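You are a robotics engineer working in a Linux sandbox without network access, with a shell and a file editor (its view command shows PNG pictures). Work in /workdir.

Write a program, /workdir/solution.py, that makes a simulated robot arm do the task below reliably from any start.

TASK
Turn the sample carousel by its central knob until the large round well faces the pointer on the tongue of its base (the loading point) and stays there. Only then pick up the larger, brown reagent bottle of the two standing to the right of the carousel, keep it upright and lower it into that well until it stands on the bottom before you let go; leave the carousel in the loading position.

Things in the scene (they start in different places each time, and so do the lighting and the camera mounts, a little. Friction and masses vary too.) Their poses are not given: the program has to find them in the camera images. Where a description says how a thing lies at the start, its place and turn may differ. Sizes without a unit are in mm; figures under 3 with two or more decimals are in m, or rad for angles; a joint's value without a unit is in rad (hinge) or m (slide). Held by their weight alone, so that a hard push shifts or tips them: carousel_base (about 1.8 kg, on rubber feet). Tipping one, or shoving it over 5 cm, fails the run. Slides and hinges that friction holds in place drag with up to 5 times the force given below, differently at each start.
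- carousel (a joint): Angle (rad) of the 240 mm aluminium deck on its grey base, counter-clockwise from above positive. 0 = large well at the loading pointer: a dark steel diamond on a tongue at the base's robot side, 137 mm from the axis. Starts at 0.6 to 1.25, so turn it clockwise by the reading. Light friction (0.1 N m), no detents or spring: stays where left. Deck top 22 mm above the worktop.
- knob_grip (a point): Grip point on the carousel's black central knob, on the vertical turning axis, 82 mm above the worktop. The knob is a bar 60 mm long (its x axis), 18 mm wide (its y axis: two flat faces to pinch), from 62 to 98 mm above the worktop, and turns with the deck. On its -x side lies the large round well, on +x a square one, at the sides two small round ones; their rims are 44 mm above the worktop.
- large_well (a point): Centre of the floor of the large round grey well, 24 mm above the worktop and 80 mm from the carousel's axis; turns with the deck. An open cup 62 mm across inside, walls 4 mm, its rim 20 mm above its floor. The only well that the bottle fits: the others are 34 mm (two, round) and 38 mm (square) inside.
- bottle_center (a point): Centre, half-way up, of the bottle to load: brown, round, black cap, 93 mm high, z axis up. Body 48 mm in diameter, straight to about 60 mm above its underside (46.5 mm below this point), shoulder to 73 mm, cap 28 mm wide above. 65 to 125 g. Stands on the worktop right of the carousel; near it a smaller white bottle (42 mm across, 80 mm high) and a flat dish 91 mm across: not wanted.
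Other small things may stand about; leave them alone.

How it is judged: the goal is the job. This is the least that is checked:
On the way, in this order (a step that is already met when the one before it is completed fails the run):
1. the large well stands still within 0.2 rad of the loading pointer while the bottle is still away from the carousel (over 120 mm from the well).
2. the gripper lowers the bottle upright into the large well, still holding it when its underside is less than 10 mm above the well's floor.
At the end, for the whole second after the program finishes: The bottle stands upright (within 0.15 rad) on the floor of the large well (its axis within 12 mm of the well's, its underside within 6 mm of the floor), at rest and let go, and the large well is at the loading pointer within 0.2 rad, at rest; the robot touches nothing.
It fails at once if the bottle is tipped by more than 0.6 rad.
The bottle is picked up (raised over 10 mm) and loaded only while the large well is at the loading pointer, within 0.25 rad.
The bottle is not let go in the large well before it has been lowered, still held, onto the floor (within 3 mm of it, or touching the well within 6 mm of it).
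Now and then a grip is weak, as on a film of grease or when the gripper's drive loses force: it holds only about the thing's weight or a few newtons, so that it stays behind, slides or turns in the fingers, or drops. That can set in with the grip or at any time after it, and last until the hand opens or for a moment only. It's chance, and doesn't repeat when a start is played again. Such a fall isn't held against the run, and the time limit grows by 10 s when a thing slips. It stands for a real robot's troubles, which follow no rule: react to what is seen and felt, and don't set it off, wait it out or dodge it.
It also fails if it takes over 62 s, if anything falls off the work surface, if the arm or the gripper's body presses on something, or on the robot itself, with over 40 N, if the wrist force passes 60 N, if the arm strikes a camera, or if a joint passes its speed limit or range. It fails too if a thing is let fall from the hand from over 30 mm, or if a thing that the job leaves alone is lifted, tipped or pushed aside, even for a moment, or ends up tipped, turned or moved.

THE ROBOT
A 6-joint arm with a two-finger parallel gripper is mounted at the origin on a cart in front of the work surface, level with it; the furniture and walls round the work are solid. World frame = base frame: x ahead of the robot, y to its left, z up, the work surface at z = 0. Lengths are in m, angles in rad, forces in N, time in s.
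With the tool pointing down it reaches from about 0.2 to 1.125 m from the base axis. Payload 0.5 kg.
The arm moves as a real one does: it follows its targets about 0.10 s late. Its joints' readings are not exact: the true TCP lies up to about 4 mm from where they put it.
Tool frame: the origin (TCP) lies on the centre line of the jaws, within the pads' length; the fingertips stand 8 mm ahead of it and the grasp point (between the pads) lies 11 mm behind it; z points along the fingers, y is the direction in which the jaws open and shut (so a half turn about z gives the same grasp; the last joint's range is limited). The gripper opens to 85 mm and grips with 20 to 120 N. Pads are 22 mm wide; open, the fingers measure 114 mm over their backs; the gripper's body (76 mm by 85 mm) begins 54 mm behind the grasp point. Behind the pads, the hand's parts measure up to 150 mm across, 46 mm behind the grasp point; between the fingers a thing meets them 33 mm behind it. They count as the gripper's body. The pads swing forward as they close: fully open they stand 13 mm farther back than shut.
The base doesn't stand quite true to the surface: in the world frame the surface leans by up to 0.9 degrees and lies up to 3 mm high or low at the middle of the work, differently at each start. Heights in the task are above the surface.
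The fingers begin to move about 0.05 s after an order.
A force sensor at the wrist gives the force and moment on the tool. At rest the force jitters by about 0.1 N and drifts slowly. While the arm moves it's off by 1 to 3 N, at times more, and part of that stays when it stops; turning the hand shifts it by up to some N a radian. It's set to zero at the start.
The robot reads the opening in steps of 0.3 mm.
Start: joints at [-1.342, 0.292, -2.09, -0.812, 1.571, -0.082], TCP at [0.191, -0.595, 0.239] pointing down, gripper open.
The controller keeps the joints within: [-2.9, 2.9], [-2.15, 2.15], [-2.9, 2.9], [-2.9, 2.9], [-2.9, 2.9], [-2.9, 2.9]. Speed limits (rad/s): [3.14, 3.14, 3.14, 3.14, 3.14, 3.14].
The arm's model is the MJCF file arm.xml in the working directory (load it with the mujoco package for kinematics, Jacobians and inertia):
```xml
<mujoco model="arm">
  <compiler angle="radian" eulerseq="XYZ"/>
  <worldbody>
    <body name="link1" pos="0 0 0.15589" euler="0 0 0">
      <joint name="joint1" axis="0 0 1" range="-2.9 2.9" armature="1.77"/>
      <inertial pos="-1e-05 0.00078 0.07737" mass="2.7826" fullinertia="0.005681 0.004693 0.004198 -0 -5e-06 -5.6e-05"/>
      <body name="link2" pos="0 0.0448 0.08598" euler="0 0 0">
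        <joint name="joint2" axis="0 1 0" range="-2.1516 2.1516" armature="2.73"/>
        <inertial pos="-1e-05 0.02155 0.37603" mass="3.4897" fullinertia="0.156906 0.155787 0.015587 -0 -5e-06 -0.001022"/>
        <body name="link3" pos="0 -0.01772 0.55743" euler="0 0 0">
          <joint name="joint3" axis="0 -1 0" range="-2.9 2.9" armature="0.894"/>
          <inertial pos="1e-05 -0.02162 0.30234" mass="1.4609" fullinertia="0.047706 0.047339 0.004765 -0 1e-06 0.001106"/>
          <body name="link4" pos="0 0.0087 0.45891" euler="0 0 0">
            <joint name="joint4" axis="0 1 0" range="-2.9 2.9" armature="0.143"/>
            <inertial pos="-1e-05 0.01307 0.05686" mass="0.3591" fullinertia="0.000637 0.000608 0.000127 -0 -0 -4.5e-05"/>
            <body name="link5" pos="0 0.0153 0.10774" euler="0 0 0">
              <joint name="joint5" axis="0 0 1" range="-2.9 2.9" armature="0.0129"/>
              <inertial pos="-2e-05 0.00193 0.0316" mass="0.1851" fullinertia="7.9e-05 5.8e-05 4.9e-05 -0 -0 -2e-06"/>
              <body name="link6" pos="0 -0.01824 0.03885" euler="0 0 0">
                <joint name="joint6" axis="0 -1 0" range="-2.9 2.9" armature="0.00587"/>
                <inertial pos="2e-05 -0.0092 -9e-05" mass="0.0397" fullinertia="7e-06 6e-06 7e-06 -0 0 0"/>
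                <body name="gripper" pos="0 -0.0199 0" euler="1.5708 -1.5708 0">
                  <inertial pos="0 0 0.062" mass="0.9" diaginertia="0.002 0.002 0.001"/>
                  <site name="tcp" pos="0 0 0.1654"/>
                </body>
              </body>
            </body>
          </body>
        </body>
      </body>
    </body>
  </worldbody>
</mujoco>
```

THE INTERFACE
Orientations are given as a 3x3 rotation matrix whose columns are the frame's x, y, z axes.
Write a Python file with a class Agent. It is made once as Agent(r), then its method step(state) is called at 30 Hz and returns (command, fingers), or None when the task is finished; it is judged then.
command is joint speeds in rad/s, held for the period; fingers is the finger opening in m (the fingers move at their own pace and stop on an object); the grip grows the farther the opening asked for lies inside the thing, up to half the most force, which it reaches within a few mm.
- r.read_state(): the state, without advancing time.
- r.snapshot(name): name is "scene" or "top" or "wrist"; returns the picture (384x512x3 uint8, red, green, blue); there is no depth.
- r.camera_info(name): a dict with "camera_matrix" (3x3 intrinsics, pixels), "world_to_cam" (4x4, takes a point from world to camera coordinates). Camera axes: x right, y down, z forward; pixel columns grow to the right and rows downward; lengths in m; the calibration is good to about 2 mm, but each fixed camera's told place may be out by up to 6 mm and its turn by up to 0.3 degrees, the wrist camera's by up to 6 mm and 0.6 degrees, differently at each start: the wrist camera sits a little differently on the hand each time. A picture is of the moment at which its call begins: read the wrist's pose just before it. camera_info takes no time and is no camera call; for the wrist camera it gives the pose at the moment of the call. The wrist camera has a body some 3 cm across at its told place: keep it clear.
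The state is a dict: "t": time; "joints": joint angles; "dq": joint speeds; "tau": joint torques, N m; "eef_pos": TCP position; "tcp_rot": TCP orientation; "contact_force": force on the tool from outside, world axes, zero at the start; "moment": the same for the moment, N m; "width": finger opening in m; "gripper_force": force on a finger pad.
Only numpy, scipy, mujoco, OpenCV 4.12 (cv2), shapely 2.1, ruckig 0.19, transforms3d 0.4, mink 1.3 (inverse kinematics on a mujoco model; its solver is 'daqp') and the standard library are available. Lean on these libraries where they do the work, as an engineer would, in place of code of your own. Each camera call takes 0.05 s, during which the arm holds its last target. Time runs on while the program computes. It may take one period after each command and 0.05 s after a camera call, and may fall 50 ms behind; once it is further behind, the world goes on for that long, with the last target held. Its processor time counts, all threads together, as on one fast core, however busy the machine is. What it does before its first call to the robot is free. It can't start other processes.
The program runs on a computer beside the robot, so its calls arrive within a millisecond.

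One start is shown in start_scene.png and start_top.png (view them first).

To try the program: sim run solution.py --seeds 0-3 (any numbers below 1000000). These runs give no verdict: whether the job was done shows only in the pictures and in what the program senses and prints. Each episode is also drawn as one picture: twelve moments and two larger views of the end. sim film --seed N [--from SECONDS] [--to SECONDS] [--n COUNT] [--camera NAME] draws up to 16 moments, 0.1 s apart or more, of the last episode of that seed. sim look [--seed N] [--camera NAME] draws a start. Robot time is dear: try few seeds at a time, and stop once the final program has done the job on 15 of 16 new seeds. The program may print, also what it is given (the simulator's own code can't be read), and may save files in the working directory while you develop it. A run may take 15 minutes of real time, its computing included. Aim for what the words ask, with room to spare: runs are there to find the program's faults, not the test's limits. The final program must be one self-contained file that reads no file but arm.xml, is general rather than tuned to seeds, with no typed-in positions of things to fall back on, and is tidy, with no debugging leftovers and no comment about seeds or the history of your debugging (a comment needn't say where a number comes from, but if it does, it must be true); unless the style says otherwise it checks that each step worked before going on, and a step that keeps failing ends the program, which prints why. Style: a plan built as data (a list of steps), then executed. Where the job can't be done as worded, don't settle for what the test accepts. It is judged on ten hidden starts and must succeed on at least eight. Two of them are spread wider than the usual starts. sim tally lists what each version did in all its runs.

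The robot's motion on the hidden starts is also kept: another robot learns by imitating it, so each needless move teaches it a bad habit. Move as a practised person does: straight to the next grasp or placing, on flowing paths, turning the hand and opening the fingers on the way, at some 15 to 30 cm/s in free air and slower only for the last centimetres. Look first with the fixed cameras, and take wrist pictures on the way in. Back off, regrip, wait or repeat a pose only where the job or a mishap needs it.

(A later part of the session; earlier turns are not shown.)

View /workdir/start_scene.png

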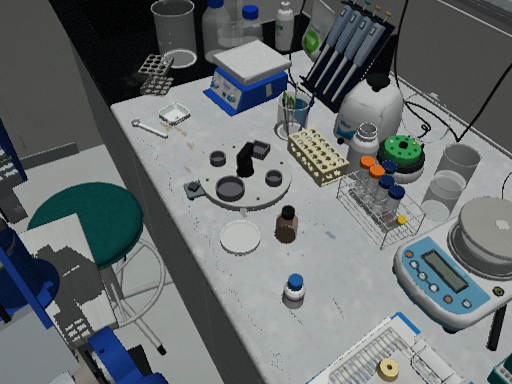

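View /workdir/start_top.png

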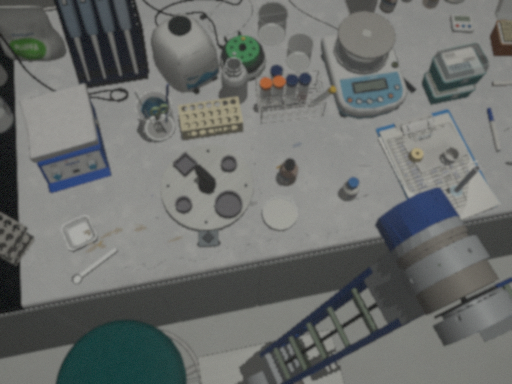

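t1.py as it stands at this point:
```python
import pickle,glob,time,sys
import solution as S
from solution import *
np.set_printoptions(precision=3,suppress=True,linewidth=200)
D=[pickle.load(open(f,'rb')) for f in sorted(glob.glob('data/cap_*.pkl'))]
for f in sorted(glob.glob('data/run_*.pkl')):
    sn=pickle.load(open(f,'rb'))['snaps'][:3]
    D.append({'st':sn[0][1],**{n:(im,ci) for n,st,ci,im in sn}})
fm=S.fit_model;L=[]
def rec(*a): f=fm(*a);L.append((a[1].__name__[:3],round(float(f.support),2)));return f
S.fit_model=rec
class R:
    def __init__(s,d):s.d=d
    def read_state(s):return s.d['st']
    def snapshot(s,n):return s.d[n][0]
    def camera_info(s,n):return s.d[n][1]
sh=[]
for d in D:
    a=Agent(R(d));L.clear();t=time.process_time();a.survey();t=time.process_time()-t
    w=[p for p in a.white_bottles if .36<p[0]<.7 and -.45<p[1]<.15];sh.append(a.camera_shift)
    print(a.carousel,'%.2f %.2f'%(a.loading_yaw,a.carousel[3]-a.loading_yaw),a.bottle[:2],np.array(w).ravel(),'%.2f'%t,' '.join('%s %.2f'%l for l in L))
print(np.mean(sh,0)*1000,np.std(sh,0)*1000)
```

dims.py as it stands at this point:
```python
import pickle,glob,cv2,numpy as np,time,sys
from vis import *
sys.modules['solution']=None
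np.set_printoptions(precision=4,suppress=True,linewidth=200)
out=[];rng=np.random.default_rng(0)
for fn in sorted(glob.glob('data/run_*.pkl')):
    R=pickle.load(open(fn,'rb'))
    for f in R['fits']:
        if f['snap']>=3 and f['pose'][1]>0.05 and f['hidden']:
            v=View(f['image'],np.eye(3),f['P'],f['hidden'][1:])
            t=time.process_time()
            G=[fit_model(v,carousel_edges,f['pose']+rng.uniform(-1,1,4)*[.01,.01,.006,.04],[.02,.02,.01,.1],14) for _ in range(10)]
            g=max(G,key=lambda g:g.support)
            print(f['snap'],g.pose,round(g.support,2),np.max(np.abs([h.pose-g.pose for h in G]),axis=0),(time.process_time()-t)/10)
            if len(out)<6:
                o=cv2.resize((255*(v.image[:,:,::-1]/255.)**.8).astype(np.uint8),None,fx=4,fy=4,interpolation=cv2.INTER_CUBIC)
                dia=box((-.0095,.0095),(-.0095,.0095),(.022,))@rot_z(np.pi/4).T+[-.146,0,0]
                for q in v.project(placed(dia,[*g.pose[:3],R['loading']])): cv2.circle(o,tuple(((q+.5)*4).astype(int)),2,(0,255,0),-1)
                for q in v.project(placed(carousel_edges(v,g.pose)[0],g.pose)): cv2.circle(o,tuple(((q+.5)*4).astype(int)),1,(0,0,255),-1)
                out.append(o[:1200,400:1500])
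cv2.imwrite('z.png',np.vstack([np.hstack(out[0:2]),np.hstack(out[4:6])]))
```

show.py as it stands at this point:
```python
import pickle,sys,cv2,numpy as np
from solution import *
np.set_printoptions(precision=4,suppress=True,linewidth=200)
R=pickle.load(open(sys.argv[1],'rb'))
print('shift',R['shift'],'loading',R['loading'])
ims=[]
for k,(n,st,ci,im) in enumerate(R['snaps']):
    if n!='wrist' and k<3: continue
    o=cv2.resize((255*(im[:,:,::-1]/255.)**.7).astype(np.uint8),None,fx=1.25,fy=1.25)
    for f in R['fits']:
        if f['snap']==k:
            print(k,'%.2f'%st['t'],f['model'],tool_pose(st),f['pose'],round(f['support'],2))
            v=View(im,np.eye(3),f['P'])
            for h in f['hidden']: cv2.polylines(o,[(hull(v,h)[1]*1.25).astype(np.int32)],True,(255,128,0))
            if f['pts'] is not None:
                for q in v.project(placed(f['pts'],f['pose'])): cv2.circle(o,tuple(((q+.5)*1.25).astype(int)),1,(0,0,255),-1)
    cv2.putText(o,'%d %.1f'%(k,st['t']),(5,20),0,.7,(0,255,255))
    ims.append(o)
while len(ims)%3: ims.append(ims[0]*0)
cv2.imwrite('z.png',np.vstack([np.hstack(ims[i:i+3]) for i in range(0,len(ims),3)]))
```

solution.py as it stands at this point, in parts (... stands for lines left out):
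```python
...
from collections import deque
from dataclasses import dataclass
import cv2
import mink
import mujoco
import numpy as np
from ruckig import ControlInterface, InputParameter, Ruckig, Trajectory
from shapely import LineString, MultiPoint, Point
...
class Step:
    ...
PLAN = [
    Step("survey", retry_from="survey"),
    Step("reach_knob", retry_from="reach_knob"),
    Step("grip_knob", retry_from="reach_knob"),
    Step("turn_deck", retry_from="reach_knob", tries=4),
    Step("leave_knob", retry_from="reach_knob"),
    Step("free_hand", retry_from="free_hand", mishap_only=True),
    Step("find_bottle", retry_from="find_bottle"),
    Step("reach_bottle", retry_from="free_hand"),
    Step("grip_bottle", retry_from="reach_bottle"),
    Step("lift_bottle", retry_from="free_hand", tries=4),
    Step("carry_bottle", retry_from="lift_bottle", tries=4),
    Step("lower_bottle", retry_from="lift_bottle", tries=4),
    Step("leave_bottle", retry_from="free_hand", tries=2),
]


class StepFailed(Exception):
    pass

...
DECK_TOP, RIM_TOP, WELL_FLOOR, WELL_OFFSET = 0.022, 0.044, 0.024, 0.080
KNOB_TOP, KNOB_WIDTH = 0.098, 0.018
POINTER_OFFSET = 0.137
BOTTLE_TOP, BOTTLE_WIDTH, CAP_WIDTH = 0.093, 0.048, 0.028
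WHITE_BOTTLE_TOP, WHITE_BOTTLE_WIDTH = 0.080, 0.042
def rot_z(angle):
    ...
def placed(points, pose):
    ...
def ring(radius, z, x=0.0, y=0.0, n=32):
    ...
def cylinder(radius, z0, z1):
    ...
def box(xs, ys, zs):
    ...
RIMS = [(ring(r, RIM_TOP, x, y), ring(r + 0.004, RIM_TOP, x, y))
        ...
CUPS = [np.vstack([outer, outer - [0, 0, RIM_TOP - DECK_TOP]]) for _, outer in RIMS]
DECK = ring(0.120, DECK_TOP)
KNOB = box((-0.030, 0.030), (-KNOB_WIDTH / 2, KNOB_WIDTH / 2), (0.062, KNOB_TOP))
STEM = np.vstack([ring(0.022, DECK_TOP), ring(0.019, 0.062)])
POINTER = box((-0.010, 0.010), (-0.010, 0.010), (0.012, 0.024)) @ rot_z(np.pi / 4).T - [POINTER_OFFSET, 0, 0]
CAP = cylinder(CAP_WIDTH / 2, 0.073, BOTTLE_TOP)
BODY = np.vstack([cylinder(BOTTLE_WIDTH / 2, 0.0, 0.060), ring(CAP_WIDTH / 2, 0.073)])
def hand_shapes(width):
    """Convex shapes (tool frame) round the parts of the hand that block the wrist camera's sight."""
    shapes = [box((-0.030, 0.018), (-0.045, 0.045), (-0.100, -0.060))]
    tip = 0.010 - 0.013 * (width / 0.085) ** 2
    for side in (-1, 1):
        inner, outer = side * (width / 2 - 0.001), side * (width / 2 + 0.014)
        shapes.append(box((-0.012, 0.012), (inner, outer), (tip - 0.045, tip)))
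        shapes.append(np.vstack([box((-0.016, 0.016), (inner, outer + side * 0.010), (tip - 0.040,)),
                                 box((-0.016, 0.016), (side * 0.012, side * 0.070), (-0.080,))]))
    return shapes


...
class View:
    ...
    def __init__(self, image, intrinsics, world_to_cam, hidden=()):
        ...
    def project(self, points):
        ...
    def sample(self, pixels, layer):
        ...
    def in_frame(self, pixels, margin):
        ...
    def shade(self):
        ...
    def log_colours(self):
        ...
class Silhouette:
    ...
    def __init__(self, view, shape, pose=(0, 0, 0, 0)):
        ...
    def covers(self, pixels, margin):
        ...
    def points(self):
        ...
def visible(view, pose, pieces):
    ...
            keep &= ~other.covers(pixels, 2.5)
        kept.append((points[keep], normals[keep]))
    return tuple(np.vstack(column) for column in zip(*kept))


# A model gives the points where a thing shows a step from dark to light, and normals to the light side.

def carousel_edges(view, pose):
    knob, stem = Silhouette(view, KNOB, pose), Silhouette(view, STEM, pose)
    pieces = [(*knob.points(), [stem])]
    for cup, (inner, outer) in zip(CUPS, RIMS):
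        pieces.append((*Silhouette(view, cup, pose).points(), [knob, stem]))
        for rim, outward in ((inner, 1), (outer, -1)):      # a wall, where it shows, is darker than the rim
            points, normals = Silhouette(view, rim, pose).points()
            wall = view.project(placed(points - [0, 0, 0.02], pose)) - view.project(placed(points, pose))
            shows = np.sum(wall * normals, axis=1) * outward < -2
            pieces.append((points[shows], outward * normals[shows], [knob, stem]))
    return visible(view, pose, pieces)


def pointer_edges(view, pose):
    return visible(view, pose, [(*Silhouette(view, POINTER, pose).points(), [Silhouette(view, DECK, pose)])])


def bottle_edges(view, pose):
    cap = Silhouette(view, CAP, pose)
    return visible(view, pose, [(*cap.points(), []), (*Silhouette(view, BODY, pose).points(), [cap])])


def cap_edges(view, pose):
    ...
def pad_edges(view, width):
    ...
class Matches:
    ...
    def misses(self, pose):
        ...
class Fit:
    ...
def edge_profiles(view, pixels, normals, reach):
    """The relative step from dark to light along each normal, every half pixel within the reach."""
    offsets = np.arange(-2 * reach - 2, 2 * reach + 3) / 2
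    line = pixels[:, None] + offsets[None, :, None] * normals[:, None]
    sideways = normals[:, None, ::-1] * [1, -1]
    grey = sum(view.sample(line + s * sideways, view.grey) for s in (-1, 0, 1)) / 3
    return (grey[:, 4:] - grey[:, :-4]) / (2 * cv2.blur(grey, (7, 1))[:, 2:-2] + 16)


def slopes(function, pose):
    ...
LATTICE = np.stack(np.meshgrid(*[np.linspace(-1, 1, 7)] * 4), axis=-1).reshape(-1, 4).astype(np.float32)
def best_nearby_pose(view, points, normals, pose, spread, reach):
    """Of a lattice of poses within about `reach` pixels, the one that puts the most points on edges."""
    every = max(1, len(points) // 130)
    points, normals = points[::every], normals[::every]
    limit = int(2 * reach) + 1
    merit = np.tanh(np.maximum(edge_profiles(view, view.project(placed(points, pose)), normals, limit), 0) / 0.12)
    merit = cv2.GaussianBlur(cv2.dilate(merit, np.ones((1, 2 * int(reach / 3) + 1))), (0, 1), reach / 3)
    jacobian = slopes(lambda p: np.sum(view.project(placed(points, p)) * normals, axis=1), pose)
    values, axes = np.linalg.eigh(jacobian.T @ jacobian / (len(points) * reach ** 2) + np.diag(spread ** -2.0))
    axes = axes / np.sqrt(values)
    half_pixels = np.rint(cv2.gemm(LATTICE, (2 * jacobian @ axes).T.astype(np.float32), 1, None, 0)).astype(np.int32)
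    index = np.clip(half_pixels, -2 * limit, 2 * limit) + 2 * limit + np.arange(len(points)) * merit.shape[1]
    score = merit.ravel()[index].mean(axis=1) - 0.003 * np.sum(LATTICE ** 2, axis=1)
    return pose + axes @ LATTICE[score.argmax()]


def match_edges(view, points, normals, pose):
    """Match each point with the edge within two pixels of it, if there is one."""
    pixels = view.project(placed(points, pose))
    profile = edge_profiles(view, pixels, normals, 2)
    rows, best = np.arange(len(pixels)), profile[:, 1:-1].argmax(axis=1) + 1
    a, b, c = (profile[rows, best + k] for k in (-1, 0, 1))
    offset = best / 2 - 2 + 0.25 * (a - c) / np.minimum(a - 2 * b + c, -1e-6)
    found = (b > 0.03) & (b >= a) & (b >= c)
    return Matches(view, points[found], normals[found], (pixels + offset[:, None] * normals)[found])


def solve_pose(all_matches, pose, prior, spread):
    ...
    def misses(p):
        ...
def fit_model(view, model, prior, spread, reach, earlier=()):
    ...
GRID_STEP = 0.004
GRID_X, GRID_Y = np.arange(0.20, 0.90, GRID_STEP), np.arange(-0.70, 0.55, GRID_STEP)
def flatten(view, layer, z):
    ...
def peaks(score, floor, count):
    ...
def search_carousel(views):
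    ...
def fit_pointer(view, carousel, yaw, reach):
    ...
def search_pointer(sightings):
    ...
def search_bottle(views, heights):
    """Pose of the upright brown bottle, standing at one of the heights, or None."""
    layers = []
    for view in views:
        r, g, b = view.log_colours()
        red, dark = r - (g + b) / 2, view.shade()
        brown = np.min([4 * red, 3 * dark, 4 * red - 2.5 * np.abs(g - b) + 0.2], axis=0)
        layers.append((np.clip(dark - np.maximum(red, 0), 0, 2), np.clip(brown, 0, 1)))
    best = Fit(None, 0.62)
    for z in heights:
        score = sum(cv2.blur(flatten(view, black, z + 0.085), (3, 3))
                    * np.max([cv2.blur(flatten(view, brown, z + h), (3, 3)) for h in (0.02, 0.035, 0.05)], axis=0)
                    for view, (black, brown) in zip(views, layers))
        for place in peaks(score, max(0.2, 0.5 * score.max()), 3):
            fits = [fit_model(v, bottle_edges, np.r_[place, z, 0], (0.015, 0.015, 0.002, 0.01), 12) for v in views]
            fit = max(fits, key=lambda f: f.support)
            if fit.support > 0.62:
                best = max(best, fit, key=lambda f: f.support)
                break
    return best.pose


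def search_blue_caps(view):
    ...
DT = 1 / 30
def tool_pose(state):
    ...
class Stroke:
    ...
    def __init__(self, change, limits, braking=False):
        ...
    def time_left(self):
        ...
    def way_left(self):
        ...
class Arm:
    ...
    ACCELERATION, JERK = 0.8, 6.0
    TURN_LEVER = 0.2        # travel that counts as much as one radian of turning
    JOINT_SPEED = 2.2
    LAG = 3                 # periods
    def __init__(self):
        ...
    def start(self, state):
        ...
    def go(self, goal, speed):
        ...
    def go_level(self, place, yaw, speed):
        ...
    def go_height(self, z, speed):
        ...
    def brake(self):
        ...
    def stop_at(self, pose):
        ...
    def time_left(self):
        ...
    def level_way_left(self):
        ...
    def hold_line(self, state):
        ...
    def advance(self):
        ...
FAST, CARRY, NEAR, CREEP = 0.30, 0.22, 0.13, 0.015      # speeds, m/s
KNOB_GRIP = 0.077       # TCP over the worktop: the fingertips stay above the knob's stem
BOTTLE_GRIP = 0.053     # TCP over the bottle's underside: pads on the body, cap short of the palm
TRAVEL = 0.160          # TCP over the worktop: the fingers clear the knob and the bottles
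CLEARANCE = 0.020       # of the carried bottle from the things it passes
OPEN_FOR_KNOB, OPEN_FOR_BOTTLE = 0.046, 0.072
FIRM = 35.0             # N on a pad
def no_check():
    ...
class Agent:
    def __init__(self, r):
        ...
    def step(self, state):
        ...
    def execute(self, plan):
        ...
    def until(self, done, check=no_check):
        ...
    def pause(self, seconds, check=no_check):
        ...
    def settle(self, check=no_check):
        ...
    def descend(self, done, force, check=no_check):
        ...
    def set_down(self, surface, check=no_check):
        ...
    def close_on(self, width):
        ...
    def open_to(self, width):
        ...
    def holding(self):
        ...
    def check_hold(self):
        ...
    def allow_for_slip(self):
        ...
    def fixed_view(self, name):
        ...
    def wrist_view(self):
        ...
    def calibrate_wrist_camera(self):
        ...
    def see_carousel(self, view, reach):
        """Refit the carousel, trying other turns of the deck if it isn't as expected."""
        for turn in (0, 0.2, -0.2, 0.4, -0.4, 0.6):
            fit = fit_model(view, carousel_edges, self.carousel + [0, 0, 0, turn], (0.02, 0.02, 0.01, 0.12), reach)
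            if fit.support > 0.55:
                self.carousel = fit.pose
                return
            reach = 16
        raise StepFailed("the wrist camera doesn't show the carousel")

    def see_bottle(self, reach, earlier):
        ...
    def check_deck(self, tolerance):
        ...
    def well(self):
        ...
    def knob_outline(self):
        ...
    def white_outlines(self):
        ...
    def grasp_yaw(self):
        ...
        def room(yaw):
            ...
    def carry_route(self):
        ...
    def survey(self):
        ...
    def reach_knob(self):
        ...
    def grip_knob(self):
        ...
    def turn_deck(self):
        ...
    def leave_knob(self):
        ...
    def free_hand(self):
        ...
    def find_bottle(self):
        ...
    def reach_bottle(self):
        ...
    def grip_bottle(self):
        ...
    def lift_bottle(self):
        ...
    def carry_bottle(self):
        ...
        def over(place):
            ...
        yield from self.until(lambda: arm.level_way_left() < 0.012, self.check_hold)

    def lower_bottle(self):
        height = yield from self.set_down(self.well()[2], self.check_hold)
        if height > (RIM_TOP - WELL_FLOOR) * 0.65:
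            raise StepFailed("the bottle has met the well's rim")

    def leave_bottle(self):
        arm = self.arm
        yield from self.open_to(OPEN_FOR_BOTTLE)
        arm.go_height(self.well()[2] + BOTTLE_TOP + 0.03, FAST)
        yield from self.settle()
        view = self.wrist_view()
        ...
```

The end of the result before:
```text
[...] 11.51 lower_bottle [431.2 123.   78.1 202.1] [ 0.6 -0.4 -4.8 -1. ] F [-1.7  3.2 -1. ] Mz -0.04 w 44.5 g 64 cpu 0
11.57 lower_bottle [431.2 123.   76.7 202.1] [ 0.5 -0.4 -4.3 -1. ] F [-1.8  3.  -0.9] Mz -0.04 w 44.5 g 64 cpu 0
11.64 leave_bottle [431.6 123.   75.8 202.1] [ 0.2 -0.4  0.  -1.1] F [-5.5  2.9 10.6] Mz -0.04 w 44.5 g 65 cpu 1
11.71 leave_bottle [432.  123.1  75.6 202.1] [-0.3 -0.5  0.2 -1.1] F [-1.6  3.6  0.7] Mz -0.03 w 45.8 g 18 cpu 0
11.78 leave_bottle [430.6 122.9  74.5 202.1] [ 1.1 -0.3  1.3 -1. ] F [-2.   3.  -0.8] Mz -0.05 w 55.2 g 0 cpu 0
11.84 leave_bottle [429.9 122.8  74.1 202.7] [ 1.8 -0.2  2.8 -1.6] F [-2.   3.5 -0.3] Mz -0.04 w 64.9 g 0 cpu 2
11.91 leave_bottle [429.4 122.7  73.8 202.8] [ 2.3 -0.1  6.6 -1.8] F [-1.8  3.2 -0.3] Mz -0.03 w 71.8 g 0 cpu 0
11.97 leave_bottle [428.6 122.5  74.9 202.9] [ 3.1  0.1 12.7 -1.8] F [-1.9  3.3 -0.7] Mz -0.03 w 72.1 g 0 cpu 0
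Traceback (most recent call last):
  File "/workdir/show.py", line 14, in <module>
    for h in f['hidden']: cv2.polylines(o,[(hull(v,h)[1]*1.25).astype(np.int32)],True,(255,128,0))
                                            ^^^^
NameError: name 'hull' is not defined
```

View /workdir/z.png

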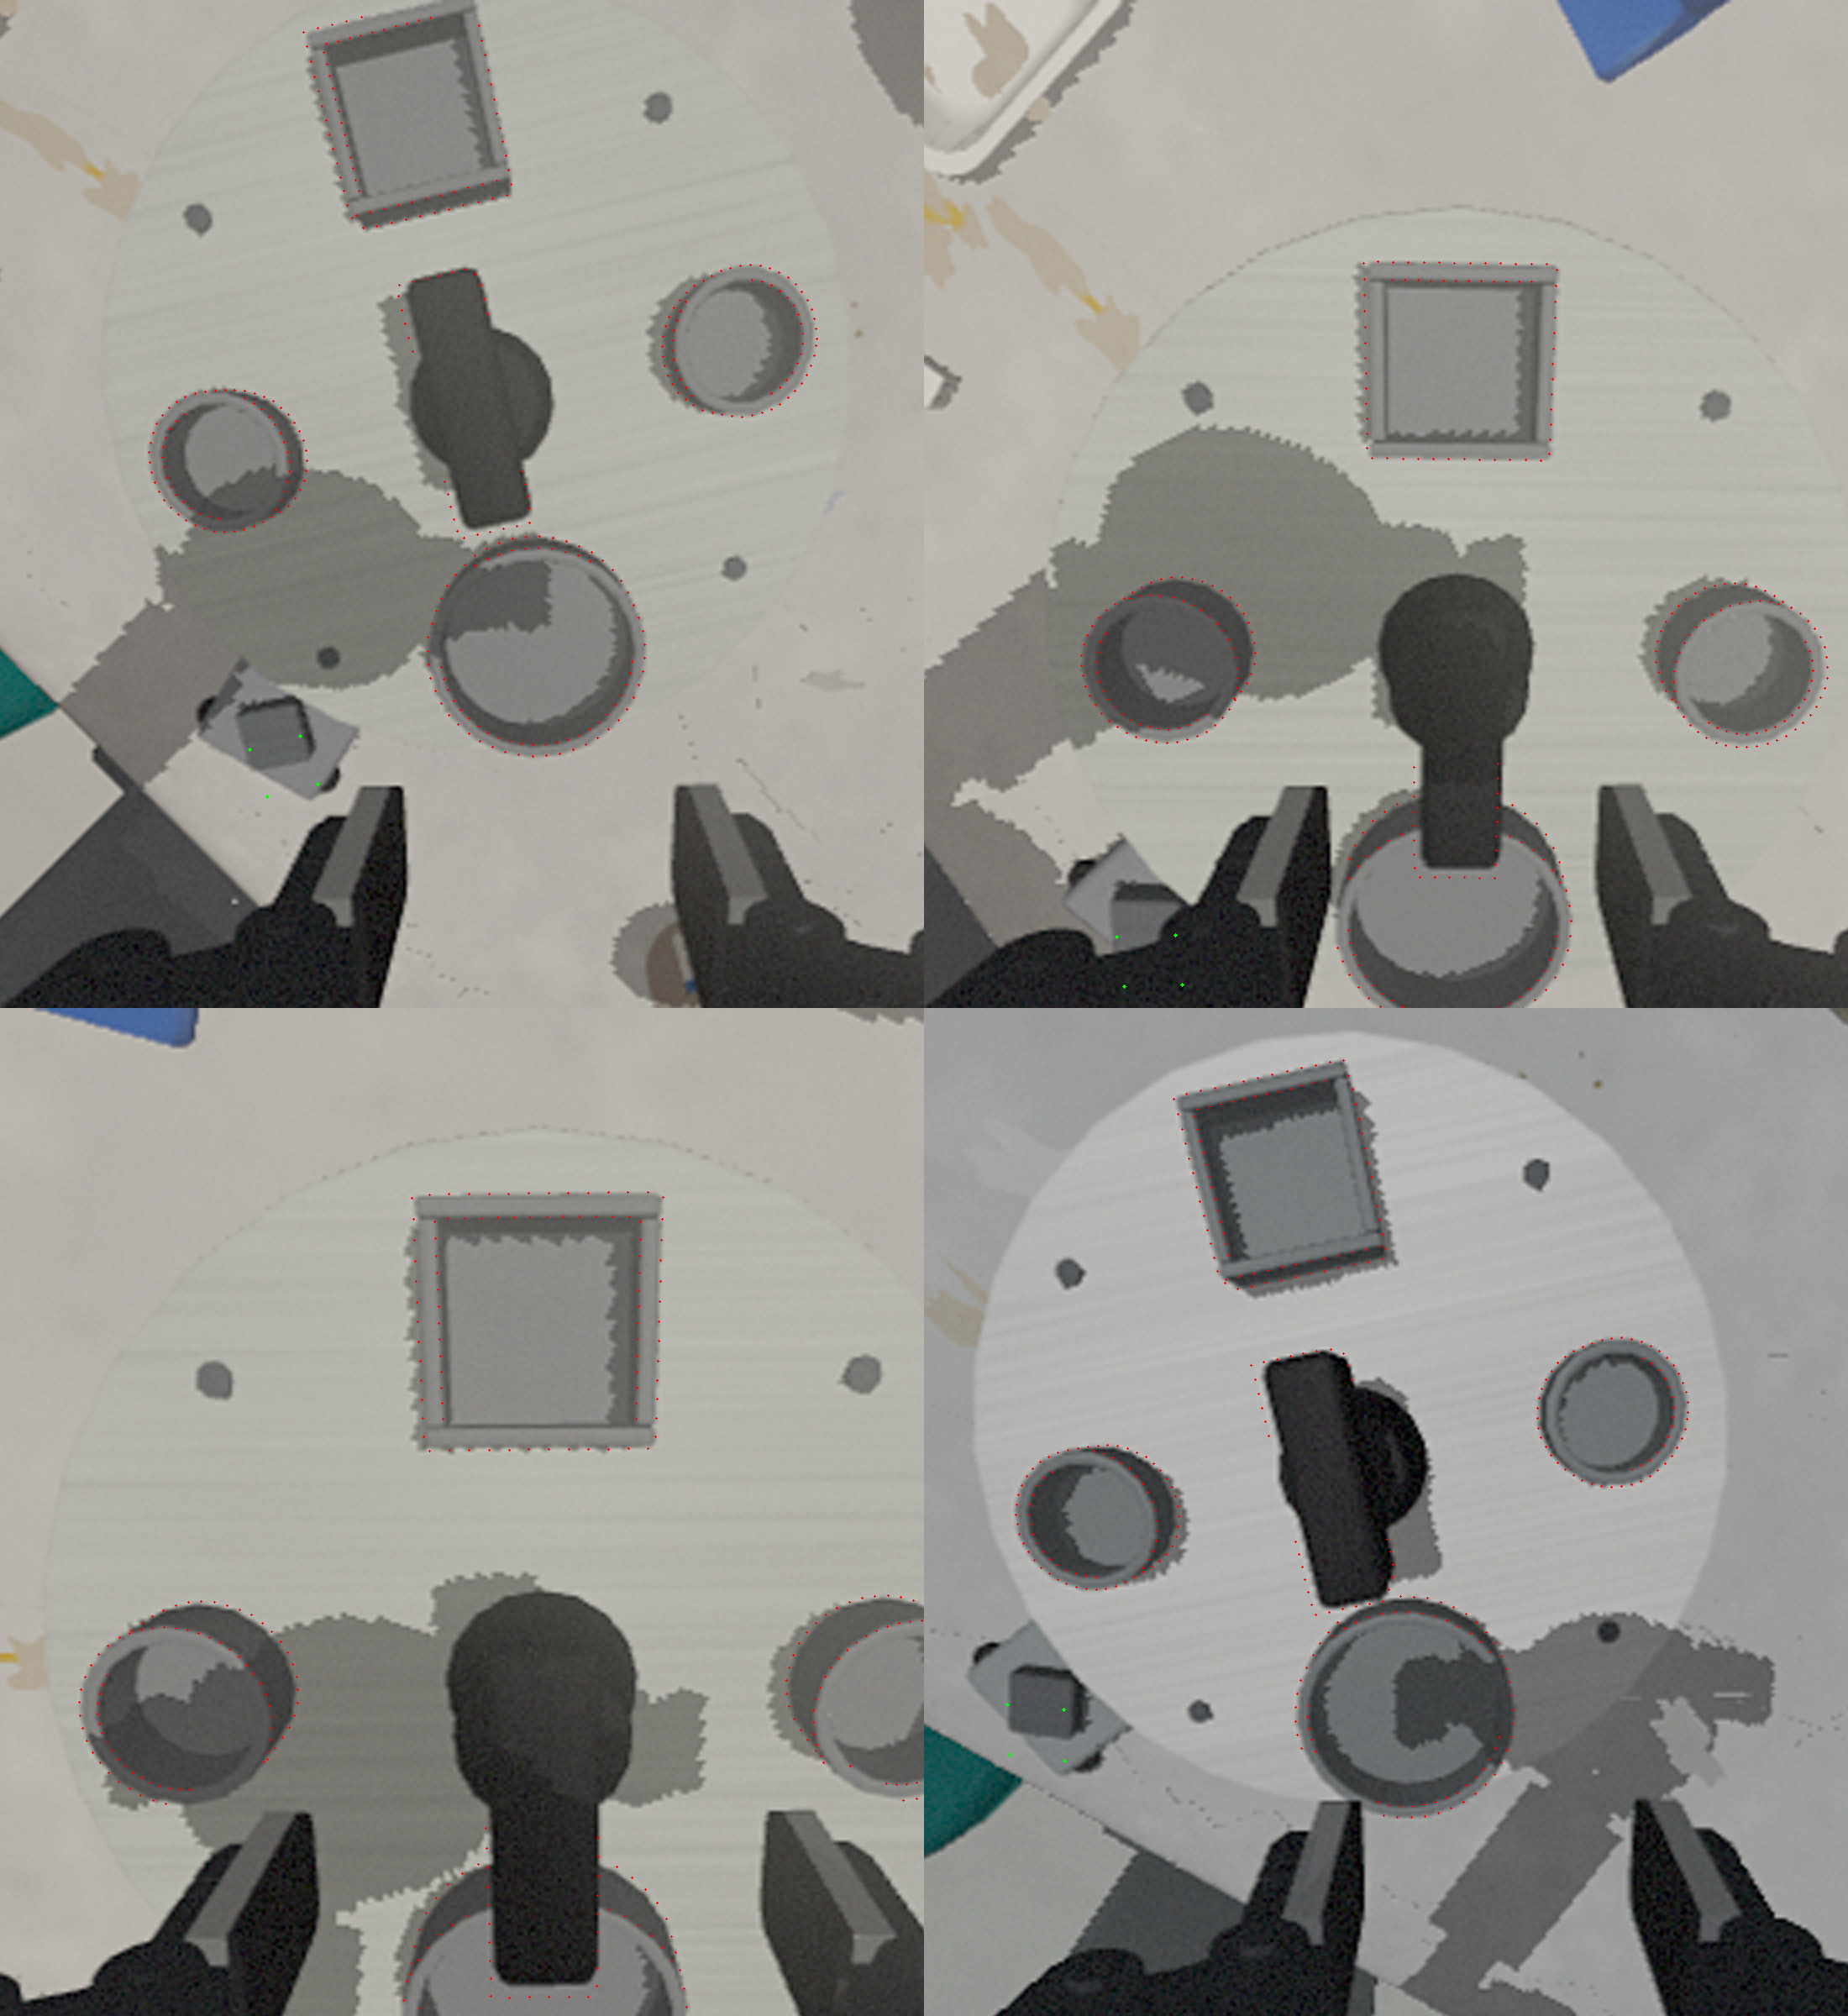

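```bash
cd /workdir; sed -i 's/hull(v,h)\[1\]/Silhouette(v,h).pixels/' show.py; python show.py data/run_1799224512468.pkl >/dev/null
cat > bz.py <<'E'
import pickle,glob,cv2,numpy as np,sys
from solution import *
o=[]
for fn in sorted(glob.glob('data/run_*.pkl'))[-6:]:
    R=pickle.load(open(fn,'rb'))
    for f in R['fits']:
        if f['model']=='bottle_edges' and f['snap']>2:
            v=View(f['image'],np.eye(3),f['P'],f['hidden']);c=(v.project(f['pose'][:3]+[0,0,.06])-60).astype(int).clip(0,[392,264])
            im=cv2.resize((255*(v.image[c[1]:c[1]+120,c[0]:c[0]+120,::-1]/255.)**.7).astype(np.uint8),None,fx=4,fy=4,interpolation=cv2.INTER_CUBIC)
            for q in v.project(placed(bottle_edges(v,f['pose'])[0],f['pose'])): cv2.circle(im,tuple(((q-c+.5)*4).astype(int)),1,(0,0,255),-1)
            o.append(im)
while len(o)%4:o.append(o[0]*0)
cv2.imwrite('w.png',np.vstack([np.hstack(o[i:i+4]) for i in range(0,len(o),4)]))
E
python bz.py
```

View /workdir/z.png

View /workdir/w.png

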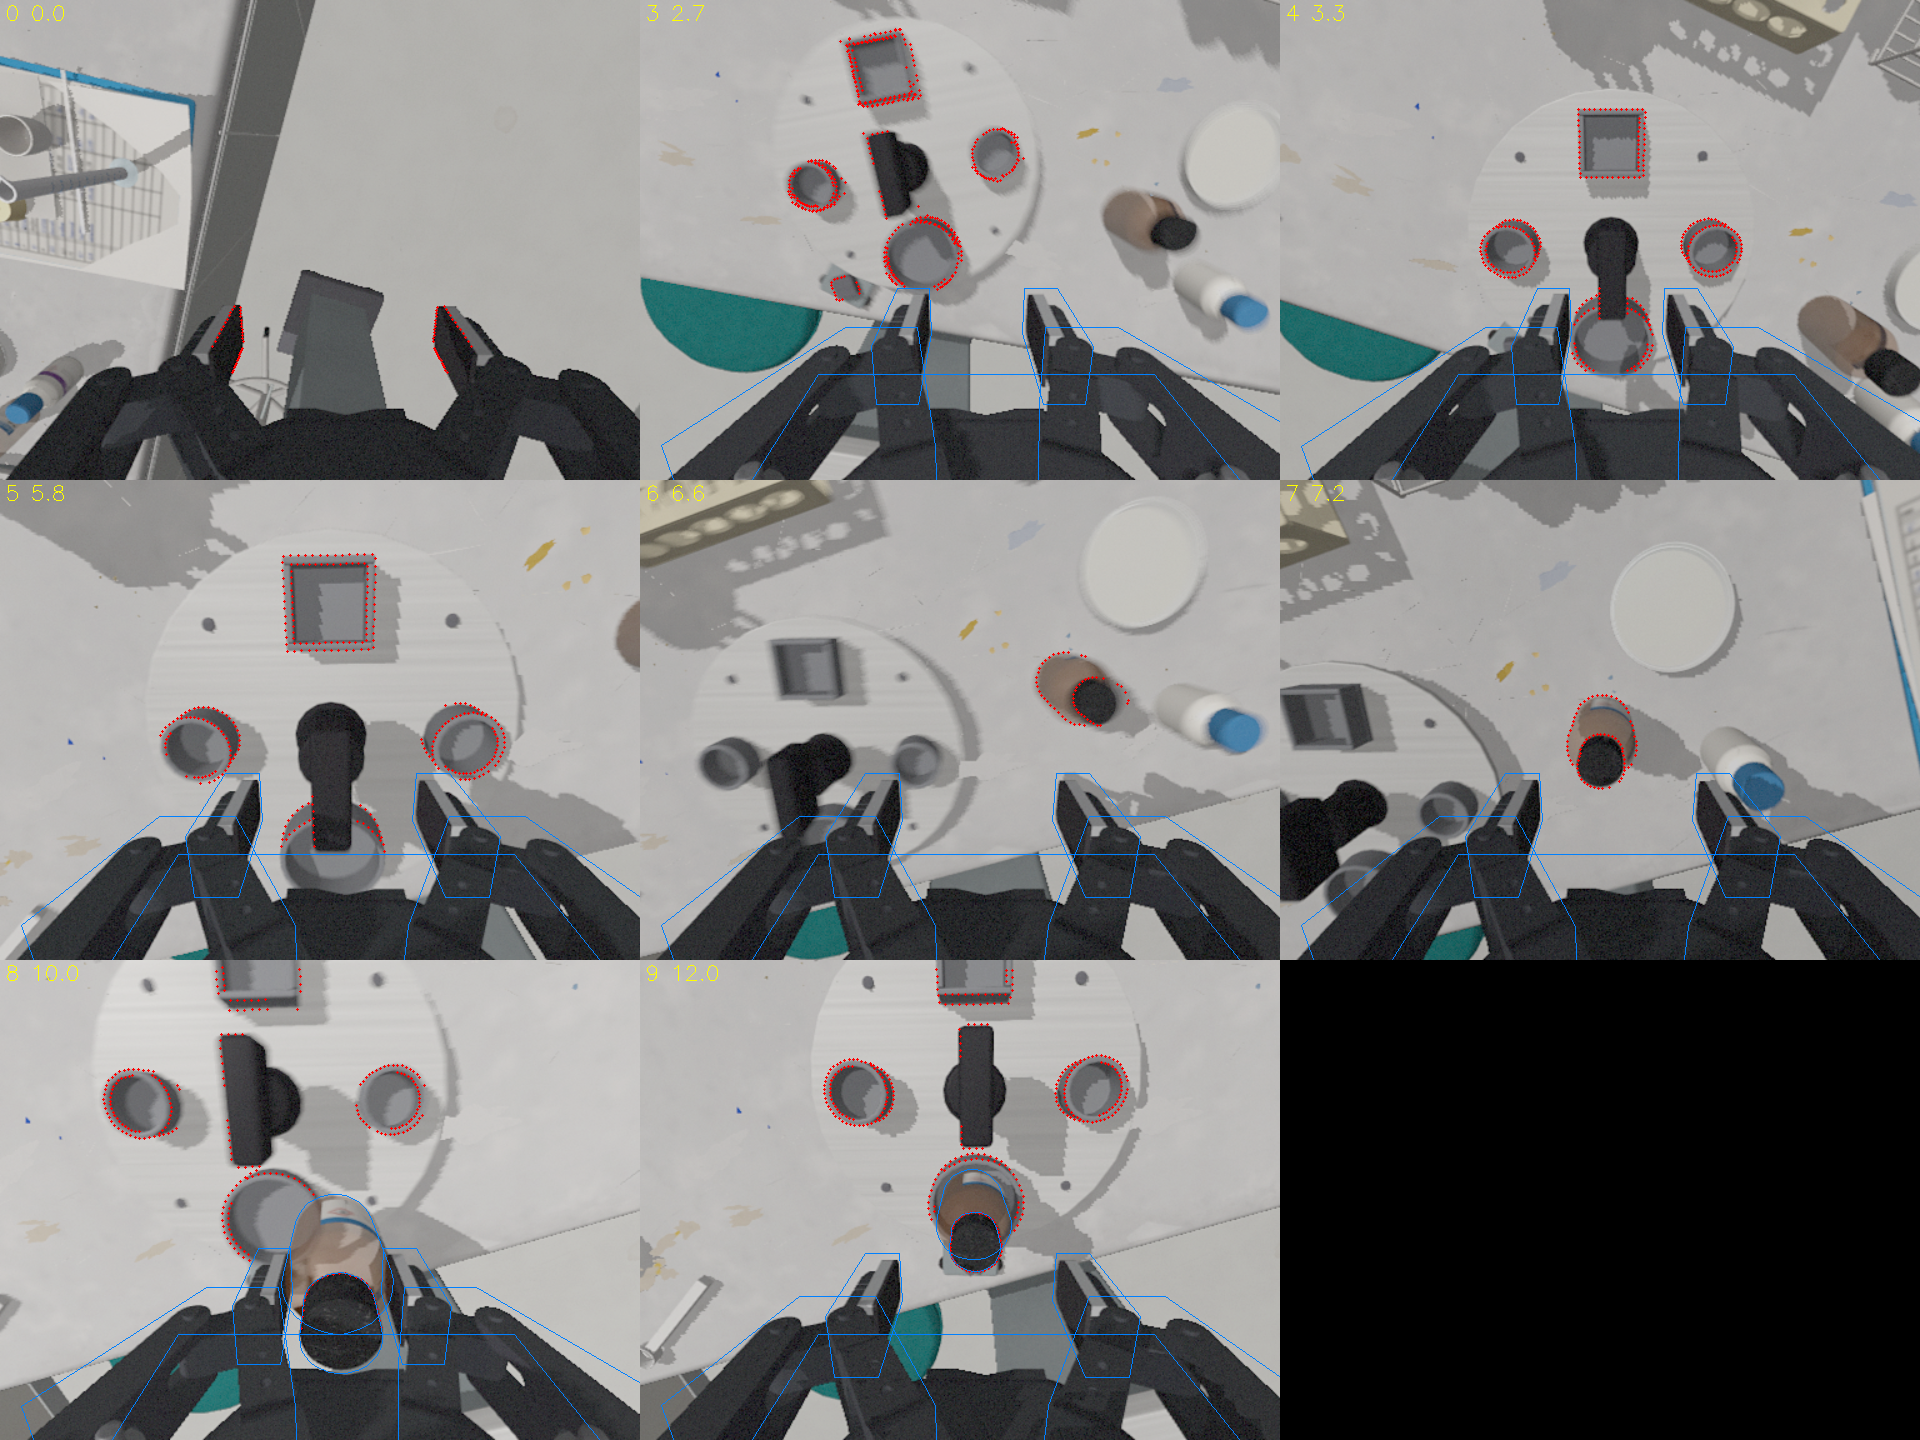

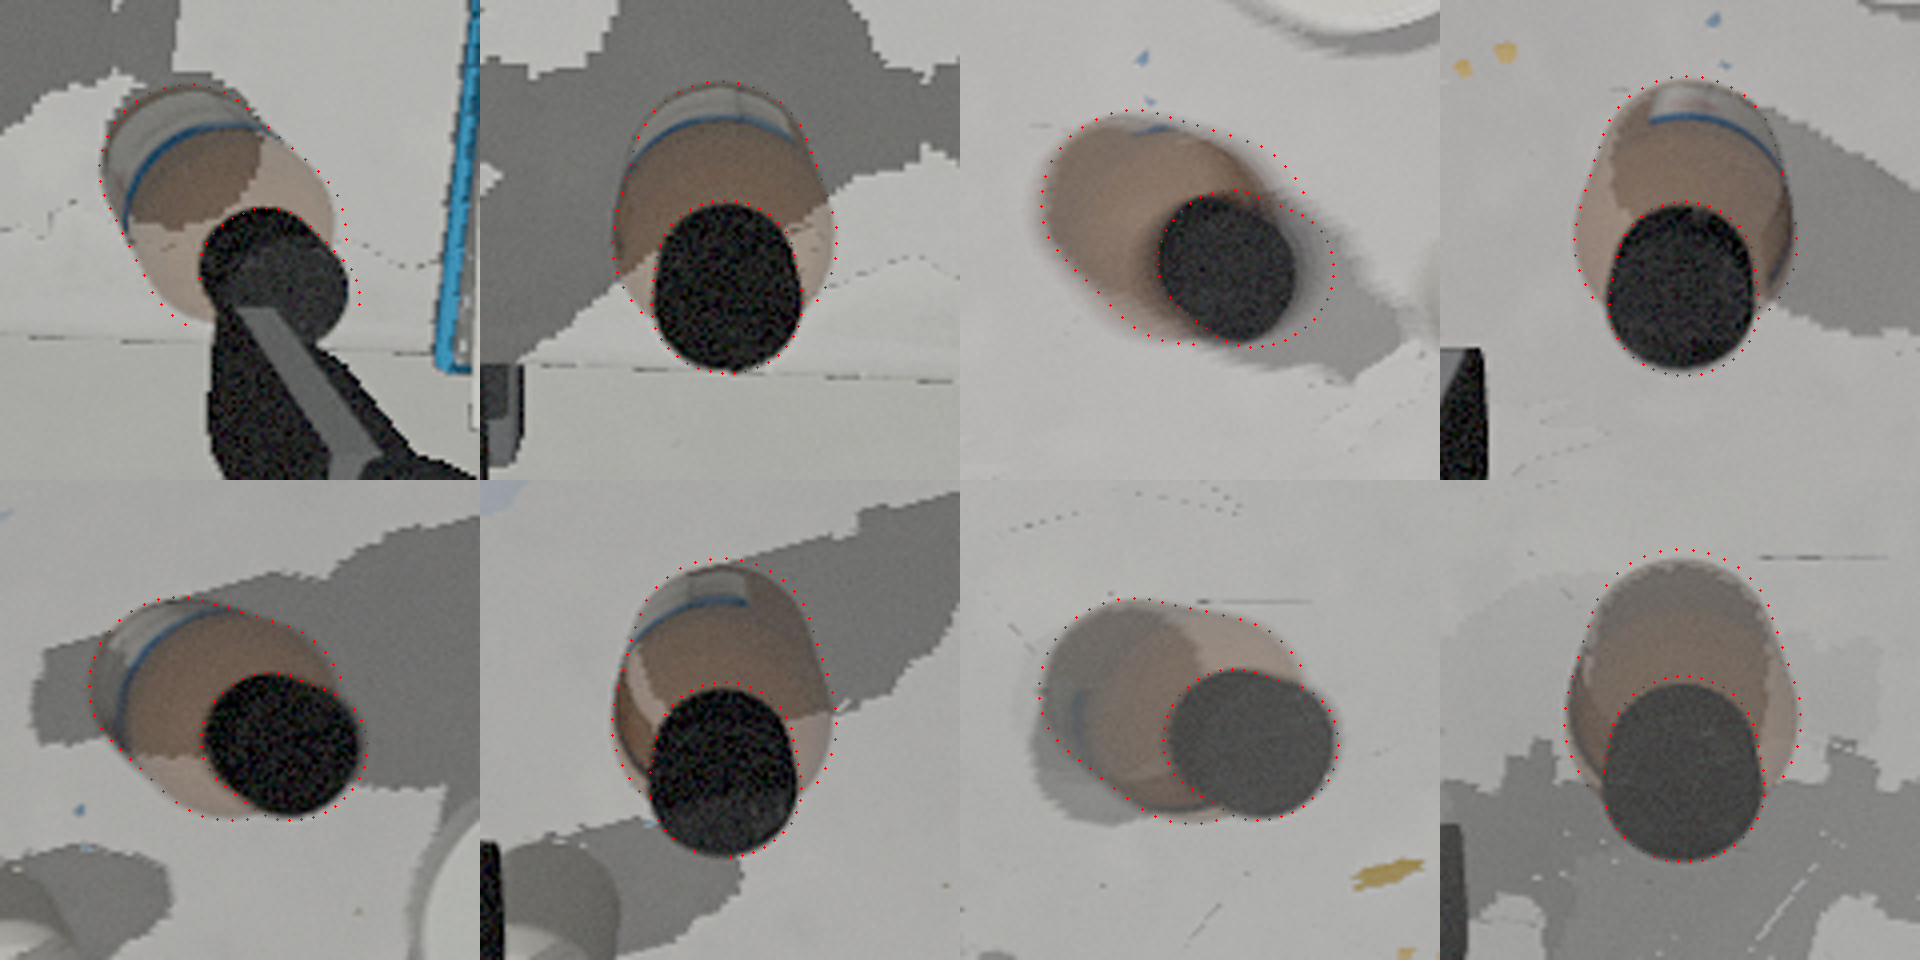

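```bash
cd /workdir; python - <<'E'
s=open('solution.py').read()
def rep(a,b):
    global s
    assert s.count(a)==1,a
    s=s.replace(a,b)
rep('''    """The relative step from dark to light along each normal, every half pixel within the reach."""''','''    """The step from dark to light along each normal, and the brightness there, every half pixel."""''')
rep("    return (grey[:, 4:] - grey[:, :-4]) / (2 * cv2.blur(grey, (7, 1))[:, 2:-2] + 16)","    return grey[:, 4:] - grey[:, :-4], cv2.blur(grey, (7, 1))[:, 2:-2] + 8")
rep("    merit = np.tanh(np.maximum(edge_profiles(view, view.project(placed(points, pose)), normals, limit), 0) / 0.12)","    step, brightness = edge_profiles(view, view.project(placed(points, pose)), normals, limit)\n    merit = np.tanh(4 * np.maximum(step, 0) / brightness)")
rep("""    profile = edge_profiles(view, pixels, normals, 2)
    rows, best = np.arange(len(pixels)), profile[:, 1:-1].argmax(axis=1) + 1
    a, b, c = (profile[rows""","""    step, brightness = edge_profiles(view, pixels, normals, 2)
    rows, best = np.arange(len(pixels)), step[:, 1:-1].argmax(axis=1) + 1
    a, b, c = (step[rows""")
rep("(b > 0.03)","(b > 0.06 * brightness[rows, best])")
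rep("(-0.030, 0.018)","(-0.030, 0.010)")
open('solution.py','w').write(s)
E
export OPENBLAS_NUM_THREADS=1; python t1.py | tail -1
cat > bd.py <<'E'
import pickle,glob,cv2,numpy as np,sys
import solution as S
from solution import *
np.set_printoptions(precision=1,suppress=True,linewidth=250)
Rs=[pickle.load(open(fn,'rb')) for fn in sorted(glob.glob('data/run_*.pkl'))]
def V(f): return View(f['image'],np.eye(3),f['P'],f['hidden'][1:5])
ref=[]
for R in Rs:
    f=[f for f in R['fits'] if f['model']=='carousel_edges'][-1];c=fit_model(View(f['image'],np.eye(3),f['P'],f['hidden']),carousel_edges,f['pose'],(.02,.02,.01,.1),4).pose
    L=R['log'];zg=[l for l in L if l['name']=='lift_bottle'][0]['st']['eef_pos'][2];zc=[l for l in L if l['name']=='leave_bottle'][0]['st']['eef_pos'][2]+.0008
    hang=zc-c[2]-.024;ref.append((zg-hang,hang,c[2]+.024))
print(np.array(ref)*1000)
for r in (.0135,.01375,.014):
 for ch in (0,.0015):
  for rb,chb in ((.024,0),(.024,.003),(.0236,.003)):
    S.CAP=np.vstack([cylinder(r,.073,.093-ch),ring(r-ch,.093)]);S.BODY=np.vstack([cylinder(rb,chb,.06),ring(rb-chb,0),ring(.014,.073)])
    o=[]
    for R,(zb,hang,zw) in zip(Rs,ref):
        f=[f for f in R['fits'] if f['model']=='bottle_edges'][-1];g=fit_model(V(f),bottle_edges,f['pose'],(.02,.02,.008,.01),8)
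        c=[f for f in R['fits'] if f['model']=='cap_edges']
        h=fit_model(V(c[0]),cap_edges,c[0]['pose'],(.003,.003,.01,.01),8);e=fit_model(V(c[1]),cap_edges,c[1]['pose'],(.008,.008,.02,.01),8)
        o.append([g.pose[2]-zb,g.support/10,h.pose[2]-(R['snaps'][c[0]['snap']][1]['eef_pos'][2]-hang),e.pose[2]-zw])
    print(r,ch,rb,chb,*(np.array(o).T*1000))
E
python bd.py
```

```text
[-0.156  0.109 -1.001] [2.489 1.983 2.366]
[[-9.4 52.8 18.8]
 [-6.7 51.2 17.3]
 [-7.3 52.4 22.5]
 [-9.9 56.8 19.8]]
0.0135 0 0.024 0 [-0.9 -4.8 -2.7  1.2] [95.  91.1 93.7 90.2] [-1.  -1.3 -0.8  0.3] [-0.9 -0.9 -1.3  0.5]
0.0135 0 0.024 0.003 [-0.3 -4.2 -2.1  1.4] [95.  94.9 93.7 96.3] [-1.  -1.3 -0.8  0.3] [-0.9 -0.9 -1.3  0.5]
0.0135 0 0.0236 0.003 [ 1.  -3.  -0.9  2.6] [93.8 89.9 95.  96.3] [-1.  -1.3 -0.8  0.3] [-0.9 -0.9 -1.3  0.5]
0.0135 0.0015 0.024 0 [ 0.8 -3.1 -0.8  2.9] [88.6 92.4 94.9 92.6] [1.6 1.6 1.9 3.1] [1.8 1.9 1.5 3.3]
0.0135 0.0015 0.024 0.003 [ 1.3 -2.6 -0.3  3. ] [88.6 96.2 94.9 92.6] [1.6 1.6 1.9 3.1] [1.8 1.9 1.5 3.3]
0.0135 0.0015 0.0236 0.003 [ 2.3 -1.4  0.7  4.4] [95.  92.4 96.2 97.6] [1.6 1.6 1.9 3.1] [1.8 1.9 1.5 3.3]
0.01375 0 0.024 0 [-2.  -5.9 -3.8 -0. ] [95.  93.7 95.  93.9] [-2.1 -2.2 -1.8 -0.7] [-3.3 -3.4 -3.6 -1.8]
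0.01375 0 0.024 0.003 [-1.5 -5.3 -3.2  0.3] [93.8 93.8 95.  97.6] [-2.1 -2.2 -1.8 -0.7] [-3.3 -3.4 -3.6 -1.8]
0.01375 0 0.0236 0.003 [-0.2 -4.  -2.   1.6] [ 92.5  90.   94.9 100. ] [-2.1 -2.2 -1.8 -0.7] [-3.3 -3.4 -3.6 -1.8]
0.01375 0.0015 0.024 0 [-0.4 -4.2 -2.1  1.8] [90.  94.9 94.9 93.9] [0.3 0.4 0.7 1.8] [-0.7 -0.5 -0.9  0.9]
0.01375 0.0015 0.024 0.003 [-0.  -3.6 -1.5  2.1] [88.8 94.9 95.  95.1] [0.3 0.4 0.7 1.8] [-0.7 -0.5 -0.9  0.9]
0.01375 0.0015 0.0236 0.003 [ 0.7 -2.6 -0.3  3.3] [90.  91.1 95.  97.5] [0.3 0.4 0.7 1.8] [-0.7 -0.5 -0.9  0.9]
0.014 0 0.024 0 [-3.  -7.1 -5.  -1.2] [ 93.8  91.2  96.2 100. ] [-3.3 -3.2 -2.9 -1.7] [-5.8 -5.7 -6.1 -4.2]
0.014 0 0.024 0.003 [-2.6 -6.3 -4.2 -0.7] [ 93.7  90.   96.2 100. ] [-3.3 -3.2 -2.9 -1.7] [-5.8 -5.7 -6.1 -4.2]
0.014 0 0.0236 0.003 [-0.5 -5.2 -3.   0.5] [81.2 89.9 93.8 98.8] [-3.3 -3.2 -2.9 -1.7] [-5.8 -5.7 -6.1 -4.2]
0.014 0.0015 0.024 0 [-1.8 -5.6 -3.2  0.5] [92.5 91.1 93.8 98.8] [-0.9 -0.8 -0.6  0.6] [-3.2 -3.  -3.3 -1.5]
0.014 0.0015 0.024 0.003 [-1.6 -4.9 -2.7  0.9] [91.2 91.2 96.2 98.8] [-0.9 -0.8 -0.6  0.6] [-3.2 -3.  -3.3 -1.5]
0.014 0.0015 0.0236 0.003 [-0.7 -4.  -1.4  2.2] [ 84.8  89.9  94.9 100. ] [-0.9 -0.8 -0.6  0.6] [-3.2 -3.  -3.3 -1.5]
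```

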